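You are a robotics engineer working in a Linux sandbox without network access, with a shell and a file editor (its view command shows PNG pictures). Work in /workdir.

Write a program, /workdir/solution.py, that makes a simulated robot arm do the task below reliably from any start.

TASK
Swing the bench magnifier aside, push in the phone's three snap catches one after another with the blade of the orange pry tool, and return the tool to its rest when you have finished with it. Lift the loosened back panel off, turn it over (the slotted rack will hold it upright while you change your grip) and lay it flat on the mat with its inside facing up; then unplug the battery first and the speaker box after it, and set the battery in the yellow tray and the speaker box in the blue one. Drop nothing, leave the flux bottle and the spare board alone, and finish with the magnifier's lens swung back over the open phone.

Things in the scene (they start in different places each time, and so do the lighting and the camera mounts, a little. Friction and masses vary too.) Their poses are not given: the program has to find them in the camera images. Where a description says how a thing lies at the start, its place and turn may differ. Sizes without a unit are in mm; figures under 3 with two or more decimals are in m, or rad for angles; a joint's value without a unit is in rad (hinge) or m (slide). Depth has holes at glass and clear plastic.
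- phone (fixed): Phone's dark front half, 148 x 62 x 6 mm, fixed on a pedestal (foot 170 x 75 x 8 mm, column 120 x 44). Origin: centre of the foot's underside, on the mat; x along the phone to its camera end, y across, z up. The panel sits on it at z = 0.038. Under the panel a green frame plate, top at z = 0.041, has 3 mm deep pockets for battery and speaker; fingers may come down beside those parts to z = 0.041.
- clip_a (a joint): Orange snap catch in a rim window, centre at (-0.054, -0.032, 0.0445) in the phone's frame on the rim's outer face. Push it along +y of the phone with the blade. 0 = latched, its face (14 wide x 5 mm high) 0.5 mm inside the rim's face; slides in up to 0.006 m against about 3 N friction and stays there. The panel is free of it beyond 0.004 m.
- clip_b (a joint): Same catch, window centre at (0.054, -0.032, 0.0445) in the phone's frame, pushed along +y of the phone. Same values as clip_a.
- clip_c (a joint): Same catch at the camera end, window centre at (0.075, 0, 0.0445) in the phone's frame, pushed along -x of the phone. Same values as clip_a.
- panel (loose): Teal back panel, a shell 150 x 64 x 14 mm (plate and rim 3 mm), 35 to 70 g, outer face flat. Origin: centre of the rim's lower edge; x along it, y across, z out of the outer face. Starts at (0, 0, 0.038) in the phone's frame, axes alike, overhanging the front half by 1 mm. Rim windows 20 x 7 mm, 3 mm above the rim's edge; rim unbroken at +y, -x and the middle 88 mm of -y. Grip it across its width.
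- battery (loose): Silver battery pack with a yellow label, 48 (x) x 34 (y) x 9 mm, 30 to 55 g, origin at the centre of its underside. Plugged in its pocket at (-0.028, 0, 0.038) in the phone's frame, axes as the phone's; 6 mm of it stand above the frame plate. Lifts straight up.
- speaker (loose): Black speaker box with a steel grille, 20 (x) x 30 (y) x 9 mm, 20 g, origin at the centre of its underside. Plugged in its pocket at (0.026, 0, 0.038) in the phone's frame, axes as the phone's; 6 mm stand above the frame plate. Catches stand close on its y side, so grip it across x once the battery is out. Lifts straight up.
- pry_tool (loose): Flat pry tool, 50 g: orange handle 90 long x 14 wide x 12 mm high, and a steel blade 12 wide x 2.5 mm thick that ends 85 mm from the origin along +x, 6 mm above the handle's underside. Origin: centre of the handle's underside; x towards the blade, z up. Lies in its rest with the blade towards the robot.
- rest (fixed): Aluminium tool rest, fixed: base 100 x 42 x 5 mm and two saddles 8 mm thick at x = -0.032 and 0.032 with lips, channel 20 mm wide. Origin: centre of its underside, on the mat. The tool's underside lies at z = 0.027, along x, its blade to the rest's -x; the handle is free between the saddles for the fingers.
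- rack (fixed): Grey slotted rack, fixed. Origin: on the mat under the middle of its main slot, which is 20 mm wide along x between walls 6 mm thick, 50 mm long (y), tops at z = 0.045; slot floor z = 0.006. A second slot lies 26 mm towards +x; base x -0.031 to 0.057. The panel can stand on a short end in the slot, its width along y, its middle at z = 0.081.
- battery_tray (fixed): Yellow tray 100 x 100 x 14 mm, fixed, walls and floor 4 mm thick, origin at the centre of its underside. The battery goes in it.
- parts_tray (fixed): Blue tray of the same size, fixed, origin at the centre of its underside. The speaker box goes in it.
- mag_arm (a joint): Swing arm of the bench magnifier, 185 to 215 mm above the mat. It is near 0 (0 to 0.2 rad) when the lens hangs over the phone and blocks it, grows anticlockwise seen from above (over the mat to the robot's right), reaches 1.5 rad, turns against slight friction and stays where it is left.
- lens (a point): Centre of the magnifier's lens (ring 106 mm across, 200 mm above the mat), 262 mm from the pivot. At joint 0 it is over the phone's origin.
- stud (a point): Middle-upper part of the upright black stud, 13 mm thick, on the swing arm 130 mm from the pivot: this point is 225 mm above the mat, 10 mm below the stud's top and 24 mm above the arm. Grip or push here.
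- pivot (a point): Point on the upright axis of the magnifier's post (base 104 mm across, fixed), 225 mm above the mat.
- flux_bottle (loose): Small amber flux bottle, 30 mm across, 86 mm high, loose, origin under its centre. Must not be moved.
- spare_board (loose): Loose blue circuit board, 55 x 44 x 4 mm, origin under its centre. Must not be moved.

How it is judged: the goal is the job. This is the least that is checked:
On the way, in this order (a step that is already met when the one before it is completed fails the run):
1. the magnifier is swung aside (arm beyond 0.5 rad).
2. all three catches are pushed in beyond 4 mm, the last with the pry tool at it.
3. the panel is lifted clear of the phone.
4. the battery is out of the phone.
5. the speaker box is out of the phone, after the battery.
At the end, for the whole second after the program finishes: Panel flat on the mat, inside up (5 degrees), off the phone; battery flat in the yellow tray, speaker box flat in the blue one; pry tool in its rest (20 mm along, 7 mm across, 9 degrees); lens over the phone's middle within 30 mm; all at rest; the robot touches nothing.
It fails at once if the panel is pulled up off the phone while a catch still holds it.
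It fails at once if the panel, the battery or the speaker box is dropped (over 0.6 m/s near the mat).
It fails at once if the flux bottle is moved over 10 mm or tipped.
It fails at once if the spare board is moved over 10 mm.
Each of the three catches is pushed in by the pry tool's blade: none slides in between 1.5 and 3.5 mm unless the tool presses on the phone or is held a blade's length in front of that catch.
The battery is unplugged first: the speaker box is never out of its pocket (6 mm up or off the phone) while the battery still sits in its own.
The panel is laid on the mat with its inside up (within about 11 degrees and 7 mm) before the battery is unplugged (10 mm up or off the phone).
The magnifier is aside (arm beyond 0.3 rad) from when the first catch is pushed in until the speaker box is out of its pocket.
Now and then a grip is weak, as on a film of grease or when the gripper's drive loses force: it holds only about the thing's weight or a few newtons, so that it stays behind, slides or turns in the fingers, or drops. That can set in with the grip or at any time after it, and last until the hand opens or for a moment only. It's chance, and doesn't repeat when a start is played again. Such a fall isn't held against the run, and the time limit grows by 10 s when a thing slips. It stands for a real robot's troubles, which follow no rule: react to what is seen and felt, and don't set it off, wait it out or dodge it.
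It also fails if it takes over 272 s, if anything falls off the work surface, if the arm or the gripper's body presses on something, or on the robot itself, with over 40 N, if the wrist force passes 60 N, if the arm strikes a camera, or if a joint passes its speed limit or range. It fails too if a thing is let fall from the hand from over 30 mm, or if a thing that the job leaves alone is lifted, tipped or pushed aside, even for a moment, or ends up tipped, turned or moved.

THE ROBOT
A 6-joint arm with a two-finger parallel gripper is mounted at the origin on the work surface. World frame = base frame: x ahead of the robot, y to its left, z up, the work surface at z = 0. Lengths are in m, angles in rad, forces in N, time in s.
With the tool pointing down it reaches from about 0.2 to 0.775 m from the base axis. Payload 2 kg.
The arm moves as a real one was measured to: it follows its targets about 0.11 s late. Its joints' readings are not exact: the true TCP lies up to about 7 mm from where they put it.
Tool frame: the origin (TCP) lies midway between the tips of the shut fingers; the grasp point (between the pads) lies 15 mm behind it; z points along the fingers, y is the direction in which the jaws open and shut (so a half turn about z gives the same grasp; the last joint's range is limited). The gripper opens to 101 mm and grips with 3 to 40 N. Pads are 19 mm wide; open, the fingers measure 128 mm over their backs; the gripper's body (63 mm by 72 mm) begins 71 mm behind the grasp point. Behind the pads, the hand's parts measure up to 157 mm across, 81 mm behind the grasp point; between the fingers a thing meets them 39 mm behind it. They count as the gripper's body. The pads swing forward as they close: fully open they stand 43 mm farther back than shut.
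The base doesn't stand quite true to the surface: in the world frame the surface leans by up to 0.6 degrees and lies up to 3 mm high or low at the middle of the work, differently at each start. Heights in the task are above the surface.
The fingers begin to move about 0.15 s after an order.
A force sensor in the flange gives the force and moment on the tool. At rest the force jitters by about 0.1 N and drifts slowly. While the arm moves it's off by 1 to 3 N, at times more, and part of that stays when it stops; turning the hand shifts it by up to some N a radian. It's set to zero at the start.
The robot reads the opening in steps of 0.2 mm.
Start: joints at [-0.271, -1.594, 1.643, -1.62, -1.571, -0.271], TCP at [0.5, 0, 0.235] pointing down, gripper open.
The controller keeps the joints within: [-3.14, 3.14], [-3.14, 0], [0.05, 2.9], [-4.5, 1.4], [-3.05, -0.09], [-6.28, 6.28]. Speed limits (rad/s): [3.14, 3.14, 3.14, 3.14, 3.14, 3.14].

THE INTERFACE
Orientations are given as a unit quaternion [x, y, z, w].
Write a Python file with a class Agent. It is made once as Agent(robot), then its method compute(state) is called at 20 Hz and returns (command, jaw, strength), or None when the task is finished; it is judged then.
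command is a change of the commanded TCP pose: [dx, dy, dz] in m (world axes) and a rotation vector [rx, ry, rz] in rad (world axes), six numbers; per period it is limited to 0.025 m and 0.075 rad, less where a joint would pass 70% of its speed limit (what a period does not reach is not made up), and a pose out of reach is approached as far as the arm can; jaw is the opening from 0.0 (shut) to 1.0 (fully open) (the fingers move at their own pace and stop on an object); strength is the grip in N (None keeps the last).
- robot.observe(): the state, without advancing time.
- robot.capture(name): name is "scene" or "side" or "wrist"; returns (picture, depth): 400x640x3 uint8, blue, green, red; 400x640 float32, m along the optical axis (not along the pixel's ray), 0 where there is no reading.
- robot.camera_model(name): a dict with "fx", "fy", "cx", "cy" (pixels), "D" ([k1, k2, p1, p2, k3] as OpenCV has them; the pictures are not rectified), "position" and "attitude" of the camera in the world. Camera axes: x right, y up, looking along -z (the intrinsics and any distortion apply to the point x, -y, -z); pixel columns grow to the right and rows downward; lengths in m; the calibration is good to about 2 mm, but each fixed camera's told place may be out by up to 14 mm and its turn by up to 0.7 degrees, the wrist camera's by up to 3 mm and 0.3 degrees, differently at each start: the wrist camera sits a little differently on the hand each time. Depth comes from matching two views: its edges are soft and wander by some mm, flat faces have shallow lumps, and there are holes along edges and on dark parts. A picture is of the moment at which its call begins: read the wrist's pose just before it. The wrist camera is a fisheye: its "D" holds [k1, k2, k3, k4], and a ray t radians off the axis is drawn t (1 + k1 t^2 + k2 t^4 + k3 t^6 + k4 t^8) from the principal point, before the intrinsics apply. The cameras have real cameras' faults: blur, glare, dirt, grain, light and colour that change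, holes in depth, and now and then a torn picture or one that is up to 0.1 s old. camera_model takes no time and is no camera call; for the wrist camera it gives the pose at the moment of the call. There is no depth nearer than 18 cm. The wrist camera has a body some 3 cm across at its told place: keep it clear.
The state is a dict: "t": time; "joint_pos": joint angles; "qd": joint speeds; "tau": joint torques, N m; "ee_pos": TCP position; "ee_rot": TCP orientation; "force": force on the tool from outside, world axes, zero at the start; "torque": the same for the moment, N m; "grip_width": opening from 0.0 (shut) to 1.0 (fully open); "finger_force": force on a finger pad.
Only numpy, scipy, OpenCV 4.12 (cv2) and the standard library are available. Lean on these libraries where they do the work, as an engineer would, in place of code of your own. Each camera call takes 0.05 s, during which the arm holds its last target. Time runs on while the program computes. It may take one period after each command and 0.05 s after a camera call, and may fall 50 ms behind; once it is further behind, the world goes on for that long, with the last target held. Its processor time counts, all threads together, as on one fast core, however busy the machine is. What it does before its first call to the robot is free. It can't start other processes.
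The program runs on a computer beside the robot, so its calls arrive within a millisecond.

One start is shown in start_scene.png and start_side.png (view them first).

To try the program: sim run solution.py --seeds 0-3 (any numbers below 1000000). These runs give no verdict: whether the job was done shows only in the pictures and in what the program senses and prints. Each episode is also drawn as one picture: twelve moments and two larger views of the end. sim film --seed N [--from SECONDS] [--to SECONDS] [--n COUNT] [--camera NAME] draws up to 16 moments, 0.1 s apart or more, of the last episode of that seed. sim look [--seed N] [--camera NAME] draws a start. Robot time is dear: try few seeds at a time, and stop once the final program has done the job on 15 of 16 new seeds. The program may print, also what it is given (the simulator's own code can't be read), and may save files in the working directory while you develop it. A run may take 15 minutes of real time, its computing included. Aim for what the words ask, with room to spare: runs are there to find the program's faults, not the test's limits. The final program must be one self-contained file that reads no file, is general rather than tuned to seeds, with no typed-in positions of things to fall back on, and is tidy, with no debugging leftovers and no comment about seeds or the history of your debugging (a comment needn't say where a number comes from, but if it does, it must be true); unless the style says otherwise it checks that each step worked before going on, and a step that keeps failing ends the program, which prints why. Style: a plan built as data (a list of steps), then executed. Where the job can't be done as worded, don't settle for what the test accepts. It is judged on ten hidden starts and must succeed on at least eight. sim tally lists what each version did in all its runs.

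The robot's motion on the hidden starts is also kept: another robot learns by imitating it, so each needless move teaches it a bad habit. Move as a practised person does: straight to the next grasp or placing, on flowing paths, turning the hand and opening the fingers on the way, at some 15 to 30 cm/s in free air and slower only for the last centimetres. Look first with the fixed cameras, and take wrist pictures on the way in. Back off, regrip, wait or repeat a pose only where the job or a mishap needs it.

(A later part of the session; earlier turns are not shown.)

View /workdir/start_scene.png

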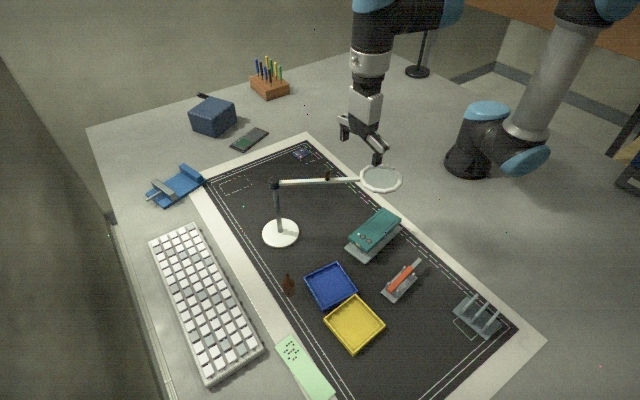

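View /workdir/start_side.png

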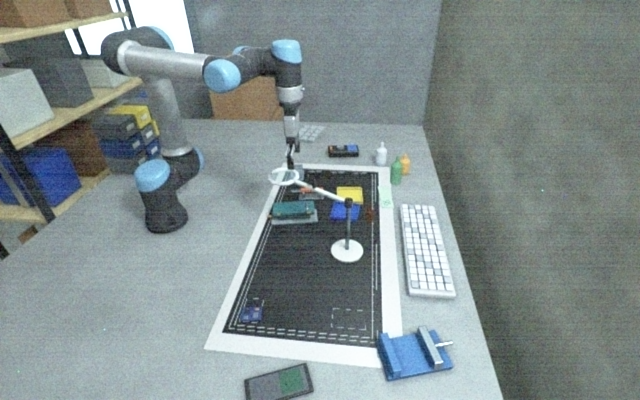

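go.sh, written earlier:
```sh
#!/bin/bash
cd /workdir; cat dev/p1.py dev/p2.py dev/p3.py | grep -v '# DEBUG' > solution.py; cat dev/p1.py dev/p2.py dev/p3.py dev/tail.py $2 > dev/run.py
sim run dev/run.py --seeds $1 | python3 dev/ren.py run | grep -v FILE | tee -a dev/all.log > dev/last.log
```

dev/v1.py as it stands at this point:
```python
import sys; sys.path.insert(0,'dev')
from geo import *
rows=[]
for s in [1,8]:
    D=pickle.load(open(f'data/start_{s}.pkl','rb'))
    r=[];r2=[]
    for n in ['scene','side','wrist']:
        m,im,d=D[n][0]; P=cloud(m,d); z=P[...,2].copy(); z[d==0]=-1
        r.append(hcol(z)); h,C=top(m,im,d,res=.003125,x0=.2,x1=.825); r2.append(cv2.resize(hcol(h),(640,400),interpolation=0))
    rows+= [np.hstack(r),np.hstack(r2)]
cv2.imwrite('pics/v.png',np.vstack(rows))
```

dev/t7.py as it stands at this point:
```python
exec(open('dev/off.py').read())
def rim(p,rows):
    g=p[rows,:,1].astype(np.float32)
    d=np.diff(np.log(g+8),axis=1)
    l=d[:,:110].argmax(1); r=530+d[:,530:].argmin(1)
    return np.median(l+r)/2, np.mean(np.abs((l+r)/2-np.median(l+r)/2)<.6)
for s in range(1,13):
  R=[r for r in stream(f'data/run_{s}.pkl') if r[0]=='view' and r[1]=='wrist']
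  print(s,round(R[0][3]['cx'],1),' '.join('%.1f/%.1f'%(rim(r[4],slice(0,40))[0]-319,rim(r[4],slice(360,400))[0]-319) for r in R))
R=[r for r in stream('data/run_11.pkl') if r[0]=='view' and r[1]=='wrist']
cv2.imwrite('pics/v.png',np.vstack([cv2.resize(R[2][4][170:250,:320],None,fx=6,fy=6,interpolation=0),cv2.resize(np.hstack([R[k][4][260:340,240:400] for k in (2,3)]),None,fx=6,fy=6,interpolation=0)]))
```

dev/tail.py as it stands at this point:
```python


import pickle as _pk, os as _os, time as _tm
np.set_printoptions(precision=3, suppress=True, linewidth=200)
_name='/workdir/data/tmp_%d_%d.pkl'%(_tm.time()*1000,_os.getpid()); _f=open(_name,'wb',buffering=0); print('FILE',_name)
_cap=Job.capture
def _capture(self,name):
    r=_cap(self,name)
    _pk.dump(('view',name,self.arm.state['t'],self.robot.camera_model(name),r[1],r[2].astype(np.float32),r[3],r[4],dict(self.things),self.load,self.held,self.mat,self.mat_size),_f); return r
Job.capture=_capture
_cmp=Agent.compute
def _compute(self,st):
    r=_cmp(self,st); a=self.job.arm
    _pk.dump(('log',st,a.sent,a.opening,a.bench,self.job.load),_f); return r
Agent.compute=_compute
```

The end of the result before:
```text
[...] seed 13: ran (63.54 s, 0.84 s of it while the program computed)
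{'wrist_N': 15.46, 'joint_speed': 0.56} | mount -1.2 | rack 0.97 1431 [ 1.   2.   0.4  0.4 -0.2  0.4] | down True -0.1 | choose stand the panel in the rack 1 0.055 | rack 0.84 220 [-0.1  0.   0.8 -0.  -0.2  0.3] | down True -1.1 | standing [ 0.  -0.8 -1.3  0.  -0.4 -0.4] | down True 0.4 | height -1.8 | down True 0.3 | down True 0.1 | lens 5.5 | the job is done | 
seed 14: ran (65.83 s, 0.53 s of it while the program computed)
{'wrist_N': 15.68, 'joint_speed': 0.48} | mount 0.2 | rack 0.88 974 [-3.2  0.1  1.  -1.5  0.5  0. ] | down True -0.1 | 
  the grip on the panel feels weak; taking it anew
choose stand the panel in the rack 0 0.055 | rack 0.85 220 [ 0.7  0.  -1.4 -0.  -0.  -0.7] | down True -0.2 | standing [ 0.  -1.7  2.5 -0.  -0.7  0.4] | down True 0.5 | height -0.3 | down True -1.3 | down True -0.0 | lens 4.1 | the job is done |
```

```bash
cd /workdir; grep picture dev/last.log; python3 -c "
import cv2,glob
for f in sorted(glob.glob('pics/film_*_9.png')): print(f,cv2.imread(f).shape)"
```

```text
seed 9 drawn, picture: /workdir/pics/film_51_9.png
seed 12 drawn, picture: /workdir/pics/film_51_12.png
seed 13 drawn, picture: /workdir/pics/film_51_13.png
seed 14 drawn, picture: /workdir/pics/film_51_14.png
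pics/film_43_9.png (1125, 1200, 3)
pics/film_47_9.png (1125, 1200, 3)
pics/film_51_9.png (1125, 1200, 3)
```

View /workdir/pics/film_51_9.png

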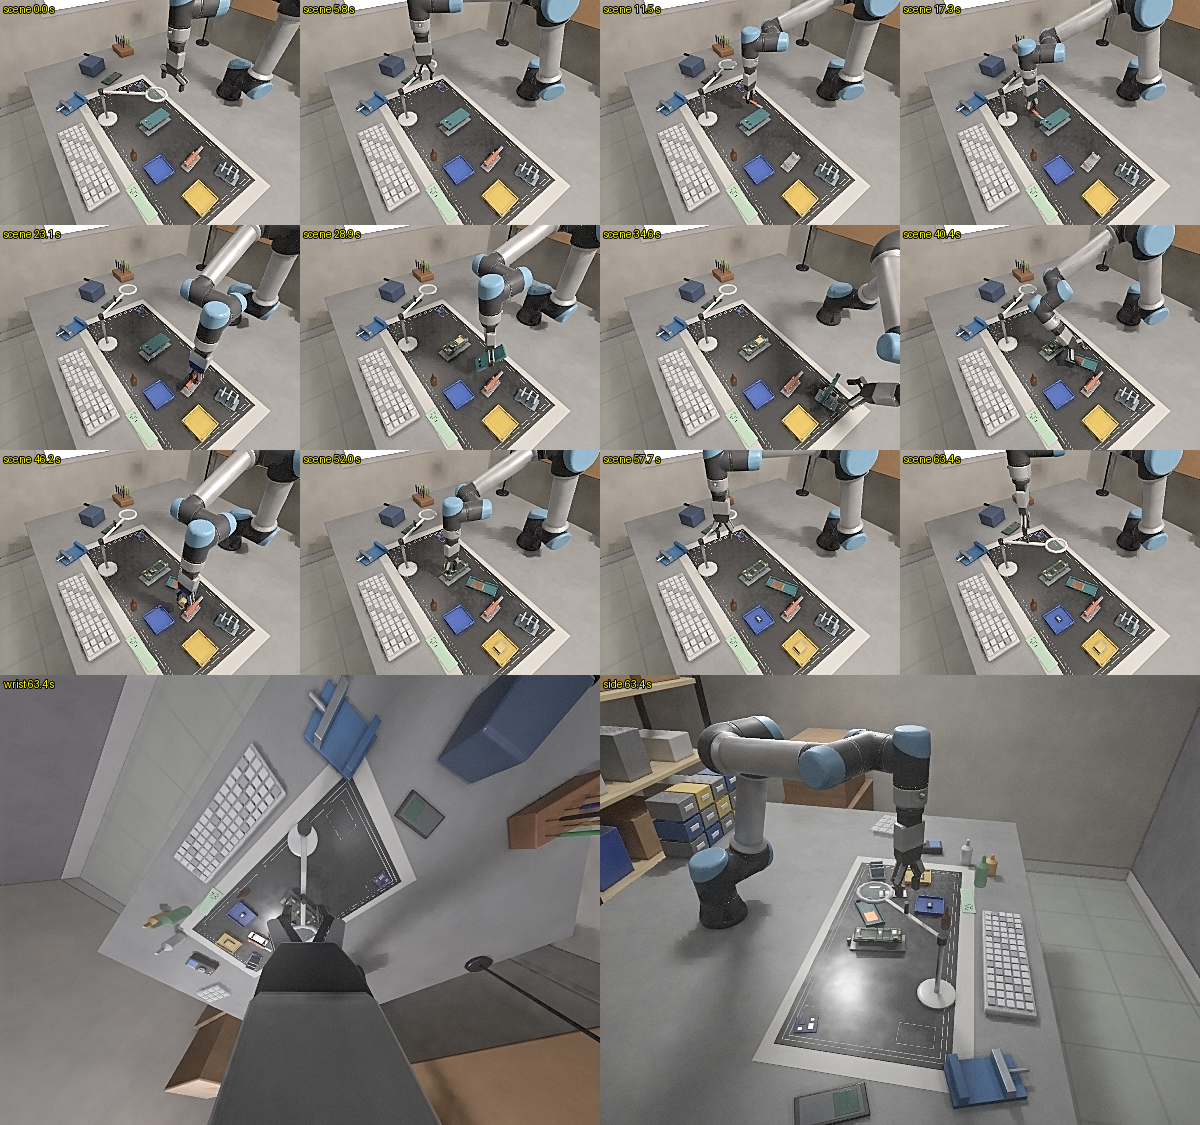

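```bash
cd /workdir; cat > dev/ends.py <<'E'
import cv2,sys,glob,numpy as np,re
ims=[]
for s in sys.argv[1:]:
    f=max(glob.glob(f'pics/film_*_{s}.png'),key=lambda f:int(f.split('_')[1])); im=cv2.imread(f)
    a=cv2.resize(im[500:675,930:1200],None,fx=1.8,fy=1.8,interpolation=cv2.INTER_CUBIC)
    b=cv2.resize(im[800:1075,760:1060],(344,315),interpolation=cv2.INTER_CUBIC)
    o=np.hstack([a[:315],b]); o=np.clip(o*max(1,95/np.median(o)),0,255).astype(np.uint8); cv2.putText(o,s,(5,25),0,.9,(0,255,255),2); ims.append(o)
if len(ims)%2: ims.append(ims[0]*0)
cv2.imwrite('pics/v.png',np.vstack([np.hstack(ims[i:i+2]) for i in range(0,len(ims),2)]))
E
python3 dev/ends.py 9 12 13 14
cat > dev/drop.py <<'E'

_cmp2=Agent.compute
_D={'since':{}, 'done':set(), 'until':-1}
_WHEN={'tool':1.9,'panel':1.6,'battery':1.3,'speaker':1.3}
def _compute2(self,st):
    r=_cmp2(self,st); j=self.job
    if r is None: return r
    if j.load and j.load not in _D['done']:
        t0=_D['since'].setdefault(j.load,st['t'])
        if st['t']-t0>_WHEN[j.load]:
            _D['done'].add(j.load); _D['until']=st['t']+0.3; _D['w']=st['grip_width']+0.06; print('DROP',j.load,round(st['t'],1),j.arm.pose[:3,3])
    if st['t']<_D['until']: return r[0],_D['w'],r[2]
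    return r
Agent.compute=_compute2
E
bash dev/go.sh 13,14 dev/drop.py; cat dev/last.log | grep -vE 'travel|choose|in hand|moved|see |loose|tip'
```

View /workdir/pics/v.png

```text
seed 13: ran (84.12 s, 0.72 s of it while the program computed)
  peaks (forces smoothed over 0.04 s; joint_speed as a share of its limit): {'wrist_N': 16.78, 'joint_speed': 0.56}
  printed:
    0.0 s: survey the bench
       mat 0.0028361932
    0.7 s: swing the magnifier aside
    5.1 s: take the pry tool
       mount -1.2
    9.9 s: push catch a
    DROP tool 11.3 [ 0.473 -0.056  0.081]
    11.9 s: could not push catch a: the load slipped out of the fingers
       place tool False [ 0.445 -0.127  0.     1.817  0.007 -0.   ]
       found tool [ 0.444 -0.127  0.001  1.817 -0.001 -0.003]
    13.4 s: take the pry tool
    the grip on the tool feels weak; taking it anew
    18.6 s: push catch a
    21.7 s: push catch b
    24.9 s: push catch c
    28.9 s: return the pry tool
       rack 0.97 1347 [ 1.4  2.   0.4 -0.5 -0.2  0.4]
       down True -0.1
       place tool True [ 0.484  0.134  0.027 -2.924  0.     0.   ]
    32.3 s: lift the panel
    35.2 s: stand the panel in the rack
    DROP panel 36.3 [0.475 0.125 0.102]
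    36.9 s: could not stand the panel in the rack: the load slipped out of the fingers
       place panel False [ 0.442  0.183  0.05  -1.092  0.047 -0.036]
       found panel [ 0.442  0.183  0.05  -1.092  0.048 -0.037]
    38.7 s: lift the panel
    42.9 s: stand the panel in the rack
       rack 0.87 200 [ 0.2  0.   0.7 -0.  -0.2  0.2]
       down True -0.8
    47.7 s: change the grip
       standing [ 0.  -0.7 -0.4 -0.  -0.3 -0.2]
    51.3 s: lay the panel inside up
       down True 0.2
       place panel True [0.705 0.326 0.007 1.558 0.002 3.141]
    54.9 s: unplug the battery
       height -1.8
    60.1 s: set the battery in the yellow tray
    DROP battery 61.0 [0.6   0.117 0.05 ]
    61.6 s: could not set the battery in the yellow tray: the load slipped out of the fingers
       place battery True [ 0.61   0.134  0.004 -0.084 -0.011 -0.021]
       found battery [ 0.61   0.134  0.003 -0.084 -0.004 -0.019]
    63.0 s: unplug the speaker
    66.5 s: set the speaker in the blue tray
    DROP speaker 67.3 [0.568 0.141 0.061]
    67.8 s: could not set the speaker in the blue tray: the load slipped out of the fingers
       place speaker False [ 0.562  0.217 -0.     0.021  0.001 -0.001]
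       found speaker [ 0.562  0.217 -0.002  0.021  0.006 -0.007]
    69.0 s: unplug the speaker
    73.2 s: set the speaker in the blue tray
       down True 0.4
       (again: the speaker is not where it should be )
       place speaker True [ 0.574  0.355  0.004 -0.026  0.     0.   ]
    76.1 s: swing the magnifier back
    82.4 s: check the lens
       lens 6.7
    the job is done
seed 14: stopped at 83.58 s: the program stopped with an error, or used up its computing time (83.58 s, 0.78 s of it while the program computed)
  peaks (forces smoothed over 0.04 s; joint_speed as a share of its limit): {'wrist_N': 22.16, 'joint_speed': 0.5}
  printed:
    Traceback (most recent call last):
      File "/workdir/dev/run.py", line 1661, in execute
        yield from step.action(job)
      File "/workdir/dev/run.py", line 1562, in unplug
        yield from self.reach(name, hand)
      File "/workdir/dev/run.py", line 1178, in reach
        raise Failure(f"something is in the fingers' way beside the {name}")
    program.Failure: something is in the fingers' way beside the speaker
    
    During handling of the above exception, another exception occurred:
    
    Traceback (most recent call last):
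      File "/workdir/dev/run.py", line 1709, in _compute2
        r=_cmp2(self,st); j=self.job
      File "/workdir/dev/run.py", line 1701, in _compute
        r=_cmp(self,st); a=self.job.arm
      File "/workdir/dev/run.py", line 1686, in compute
        for _ in self.progress:
                 ^^^^^^^^^^^^^
      File "/workdir/dev/run.py", line 1670, in execute
        yield from job.recover(step.thing)
      File "/workdir/dev/run.py", line 1278, in recover
        yield from self.look(read)
      File "/workdir/dev/run.py", line 969, in look
        return read(View(*self.capture("wrist"), self.ground))
                          ~~~~~~~~~~~~^^^^^^^^^
      File "/workdir/dev/run.py", line 1697, in _capture
        _pk.dump(('view',name,self.arm.state['t'],self.robot.camera_model(name),r[1],r[2].astype(np.float32),r[3],r[4],dict(self.things),self.load,self.held,self.mat,self.mat_size),_f); return r
        ~~~~~~~~^^^^^^^^^^^^^^^^^^^^^^^^^^^^^^^^^^^^^^^^^^^^^^^^^^^^^^^^^^^^^^^^^^^^^^^^^^^^^^^^^^^^^^^^^^^^^^^^^^^^^^^^^^^^^^^^^^^^^^^^^^^^^^^^^^^^^^^^^^^^^^^^^^^^^^^^^^^^^^^^^^^^^^^^
    OSError: [Errno 27] File too large
    0.0 s: survey the bench
       mat 0.0028781653
    0.7 s: swing the magnifier aside
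    5.0 s: take the pry tool
       mount 0.2
    9.9 s: push catch a
    DROP tool 11.3 [ 0.453 -0.012  0.08 ]
    11.9 s: could not push catch a: the load slipped out of the fingers
       place tool False [ 0.449 -0.074  0.052  2.042  0.007  0.007]
       found tool [ 0.449 -0.074  0.054  2.042  0.004  0.007]
    13.1 s: take the pry tool
    17.5 s: push catch a
    20.8 s: push catch b
    24.0 s: push catch c
       rack 0.87 926 [-2.9  0.8  1.  -2.5  0.5  0.1]
       down True 0.3
       place tool True [0.471 0.275 0.027 2.947 0.    0.   ]
    31.4 s: take the pry tool
    33.8 s: push catch c
    37.6 s: return the pry tool
       rack 0.87 976 [ 0.1  0.1  0.1  0.3  0.  -0. ]
       down True 0.3
       place tool True [0.471 0.275 0.027 2.958 0.    0.   ]
    41.4 s: lift the panel
    44.9 s: stand the panel in the rack
    DROP panel 46.0 [ 0.454 -0.038  0.118]
    46.6 s: could not stand the panel in the rack: the load slipped out of the fingers
       place panel False [ 0.441 -0.056  0.051  1.656  0.019  0.087]
       found panel [ 0.441 -0.056  0.051  1.656  0.024  0.087]
    48.4 s: lift the panel
    52.7 s: stand the panel in the rack
       rack 0.83 229 [ 0.8  0.  -1.4 -0.  -0.  -0.7]
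       down True -0.7
    57.5 s: change the grip
       standing [ 0.  -1.1  3.2  0.   3.  -0.1]
    61.3 s: lay the panel inside up
       down True 0.4
       place panel True [ 0.634 -0.069  0.007 -1.588  0.004 -3.142]
    64.8 s: unplug the battery
       height -0.3
    69.5 s: set the battery in the yellow tray
    DROP battery 70.3 [0.515 0.023 0.06 ]
    70.9 s: could not set the battery in the yellow tray: the load slipped out of the fingers
       place battery True [ 0.551  0.073  0.004  0.017 -0.008 -0.002]
       found battery [ 0.551  0.073  0.004  0.017 -0.006 -0.008]
    72.3 s: unplug the speaker
    75.8 s: set the speaker in the blue tray
    DROP speaker 76.6 [0.552 0.051 0.064]
    77.2 s: could not set the speaker in the blue tray: the load slipped out of the fingers
       place speaker False [ 0.58   0.109  0.004  0.106 -0.015 -0.01 ]
       found speaker [ 0.58   0.109  0.004  0.106 -0.015 -0.017]
    78.4 s: unplug the speaker
    82.1 s: could not unplug the speaker: something is in the fingers' way beside the speaker
seed 13 drawn, picture: /workdir/pics/film_53_13.png
seed 14 drawn, picture: /workdir/pics/film_53_14.png
2 run
```

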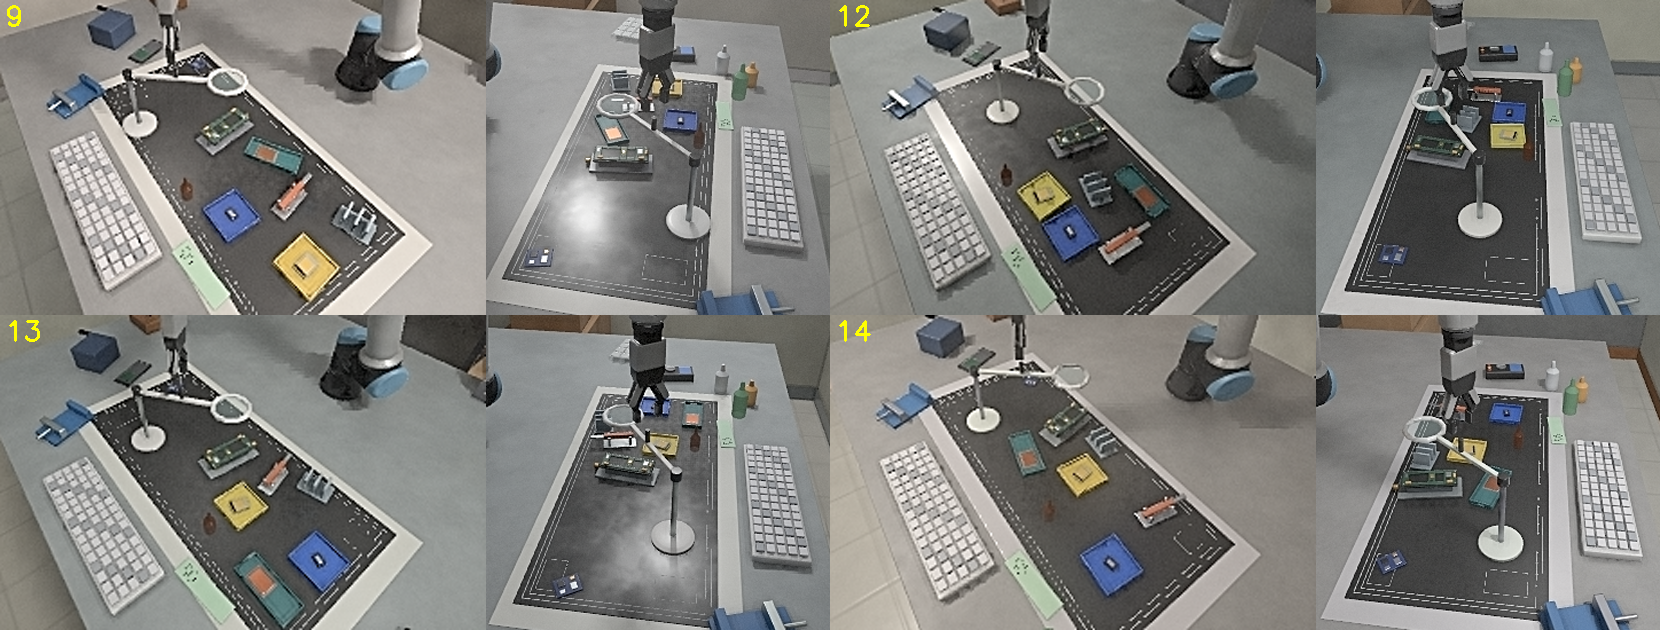

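```bash
cd /workdir; export OMP_NUM_THREADS=1 OPENBLAS_NUM_THREADS=1; tail -22 dev/last.log; python3 dev/ends.py 13 14; cp pics/v.png pics/e.png
cat > dev/t7.py <<'E'
exec(open('dev/off.py').read())
V=views(14); sheet(V[-3:],cols=4,k=1.4,depth=(-.005,.03))
v=V[-1]; print({k:to_vector(p,0) for k,p in v.things.items() if k in('yellow','battery','speaker')})
a=cv2.imread('pics/v.png'); e=cv2.imread('pics/e.png'); cv2.imwrite('pics/v.png',np.vstack([a,cv2.resize(e,(a.shape[1],e.shape[0]*a.shape[1]//e.shape[1]))]))
E
python3 dev/t7.py
```

View /workdir/pics/v.png

```text
       choose reach the blue tray 19 0.055
       travel 0.073 [ 0.65  0.31  0.04  4.89 -0.01 -0.  ]
    DROP speaker 76.6 [0.552 0.051 0.064]
    77.2 s: could not set the speaker in the blue tray: the load slipped out of the fingers
       choose look for the speaker 0 0.055
       travel 0.13 [0.59 0.25 0.13 4.89 0.   0.  ]
       see yellow 1.0
       moved yellow [-1.1  2.6  0.  -0.   0.   0. ]
       see blue 0.94
       moved blue [-1.5  2.9  0.  -0.1  0.   0. ]
       place speaker False [ 0.58   0.109  0.004  0.106 -0.015 -0.01 ]
       found speaker [ 0.58   0.109  0.004  0.106 -0.015 -0.017]
    78.4 s: unplug the speaker
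       choose grip the speaker 3 -0.001
       travel 0.127 [0.58 0.11 0.05 3.25 0.02 0.02]
       moved speaker [ 7.3  0.6 -0.   0.   0.  -0. ]
    82.1 s: could not unplug the speaker: something is in the fingers' way beside the speaker
       choose look for the speaker 0 0.055
       travel 0.13 [0.66 0.12 0.13 3.25 0.   0.  ]
seed 13 drawn, picture: /workdir/pics/film_53_13.png
seed 14 drawn, picture: /workdir/pics/film_53_14.png
2 run
{'yellow': array([ 0.546,  0.081, -0.   ,  1.486,  0.007, -0.002]), 'battery': array([ 0.551,  0.073,  0.004,  0.017, -0.006, -0.008]), 'speaker': array([ 0.58 ,  0.109,  0.004,  0.106, -0.015, -0.017])}
```

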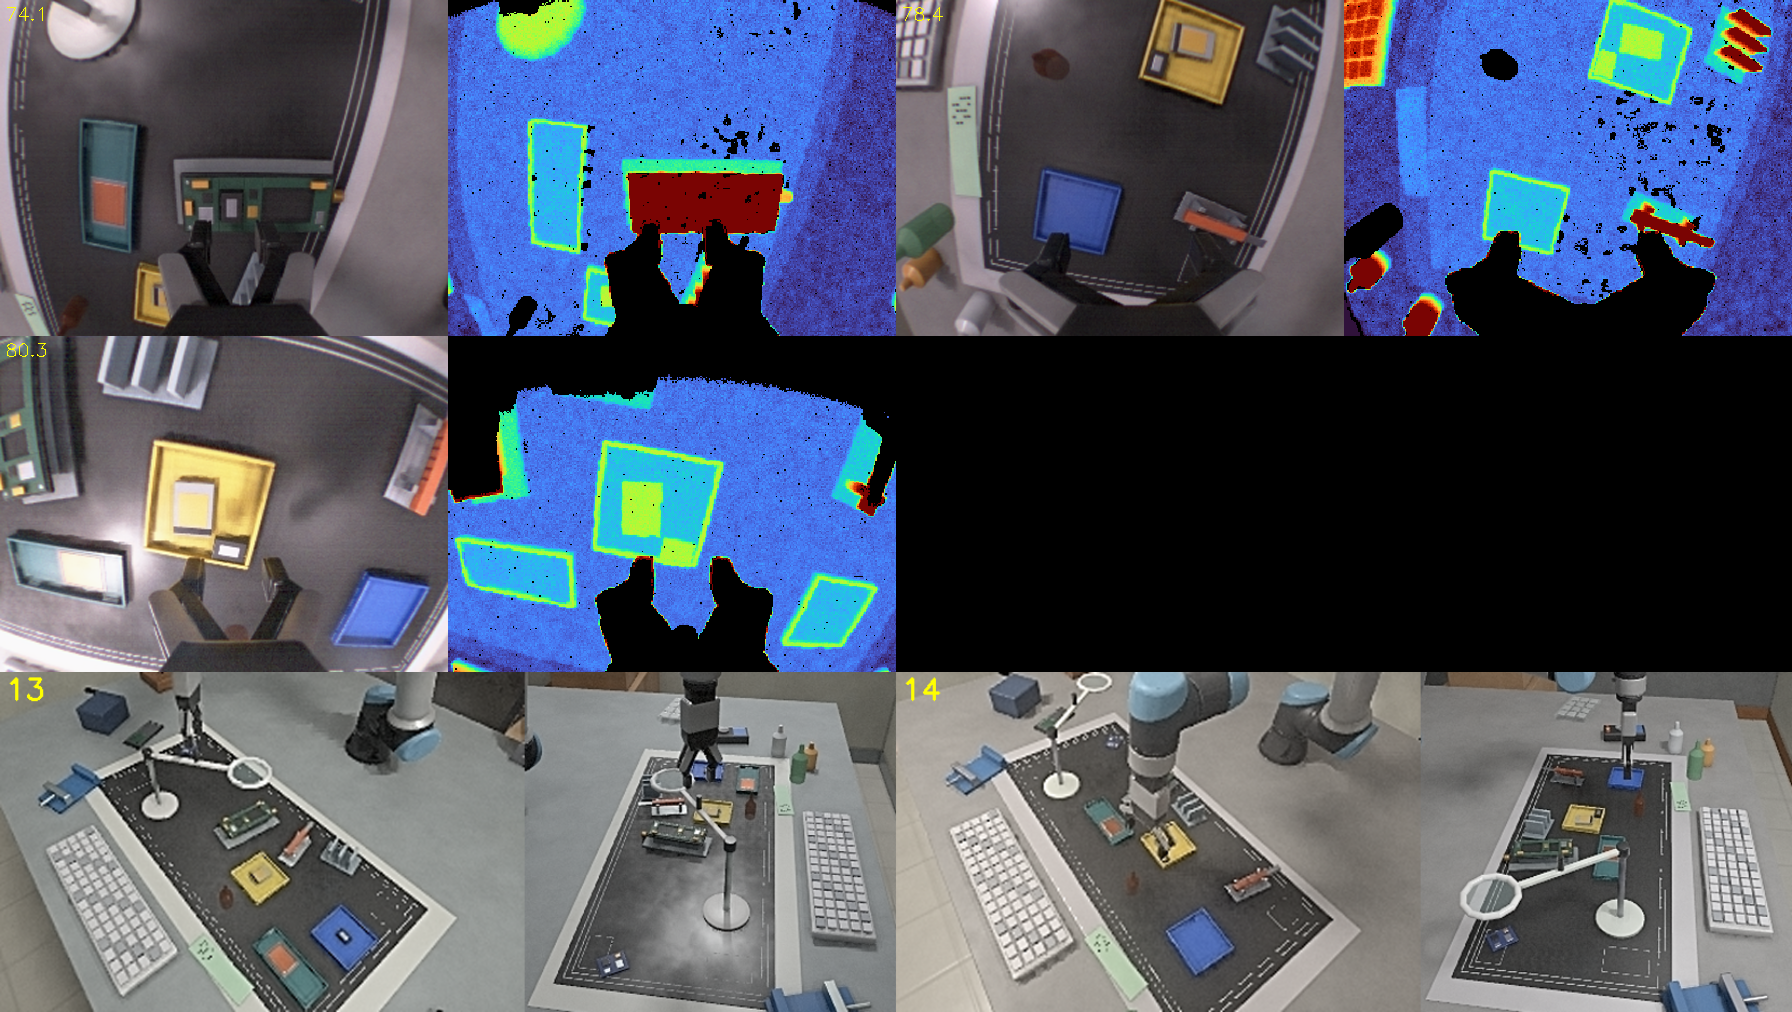

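```bash
cd /workdir; export OMP_NUM_THREADS=1 OPENBLAS_NUM_THREADS=1
python3 - <<'E'
p=open('dev/tail.py').read()
p=p.replace("_cap=Job.capture","def _dump(o):\n    try: _pk.dump(o,_f)\n    except OSError: pass\n_cap=Job.capture").replace("    _pk.dump(('view'","    _dump(('view'").replace("    _pk.dump(('log'","    _dump(('log'").replace("self.mat_size),_f)","self.mat_size))").replace("self.job.load),_f)","self.job.load))")
open('dev/tail.py','w').write(p)
E
cat > dev/prof.py <<'E'
exec(open('dev/off.py').read())
s=int(sys.argv[1]); L=logs(s); t=np.array([l[0]['t'] for l in L]); P=np.array([l[0]['ee_pos'] for l in L]); R=Rotation.from_quat([l[0]['ee_rot'] for l in L])
v=norm(np.diff(P,axis=0),axis=1)/np.diff(t); w=(R[1:]*R[:-1].inv()).magnitude()/np.diff(t); g=np.array([l[0]['grip_width'] for l in L]); F=norm([l[0]['force'] for l in L],axis=1)
W,H=1800,230; im=np.full((H*3,W,3),255,np.uint8); T=t[-1]/3+.01
for k in range(3):
    for sec in range(int(k*T),int((k+1)*T)+1):
        x=int((sec-k*T)/T*W); cv2.line(im,(x,k*H),(x,k*H+H),(230,230,230)); cv2.putText(im,str(sec),(x+2,k*H+12),0,.4,(0,0,0))
    for y,c in ((v/.35,(0,0,255)),(w/2,(255,0,0)),(P[1:,2]/.35,(0,150,0)),(g[1:],(150,150,150)),(F[1:]/40,(0,180,255))):
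        cv2.polylines(im,[np.c_[(t[1:]-k*T)/T*W,k*H+H-5-y*(H-20)].astype(np.int32)],False,c,1,cv2.LINE_AA)
cv2.imwrite('pics/v.png',im); print('still',np.sum(np.diff(t)[(v<.004)&(w<.03)]), 'path',np.sum(v*np.diff(t)))
E
python3 dev/prof.py 12
```

View /workdir/pics/v.png

```text
still 7.6249999999999725 path 5.4641528562111965
```

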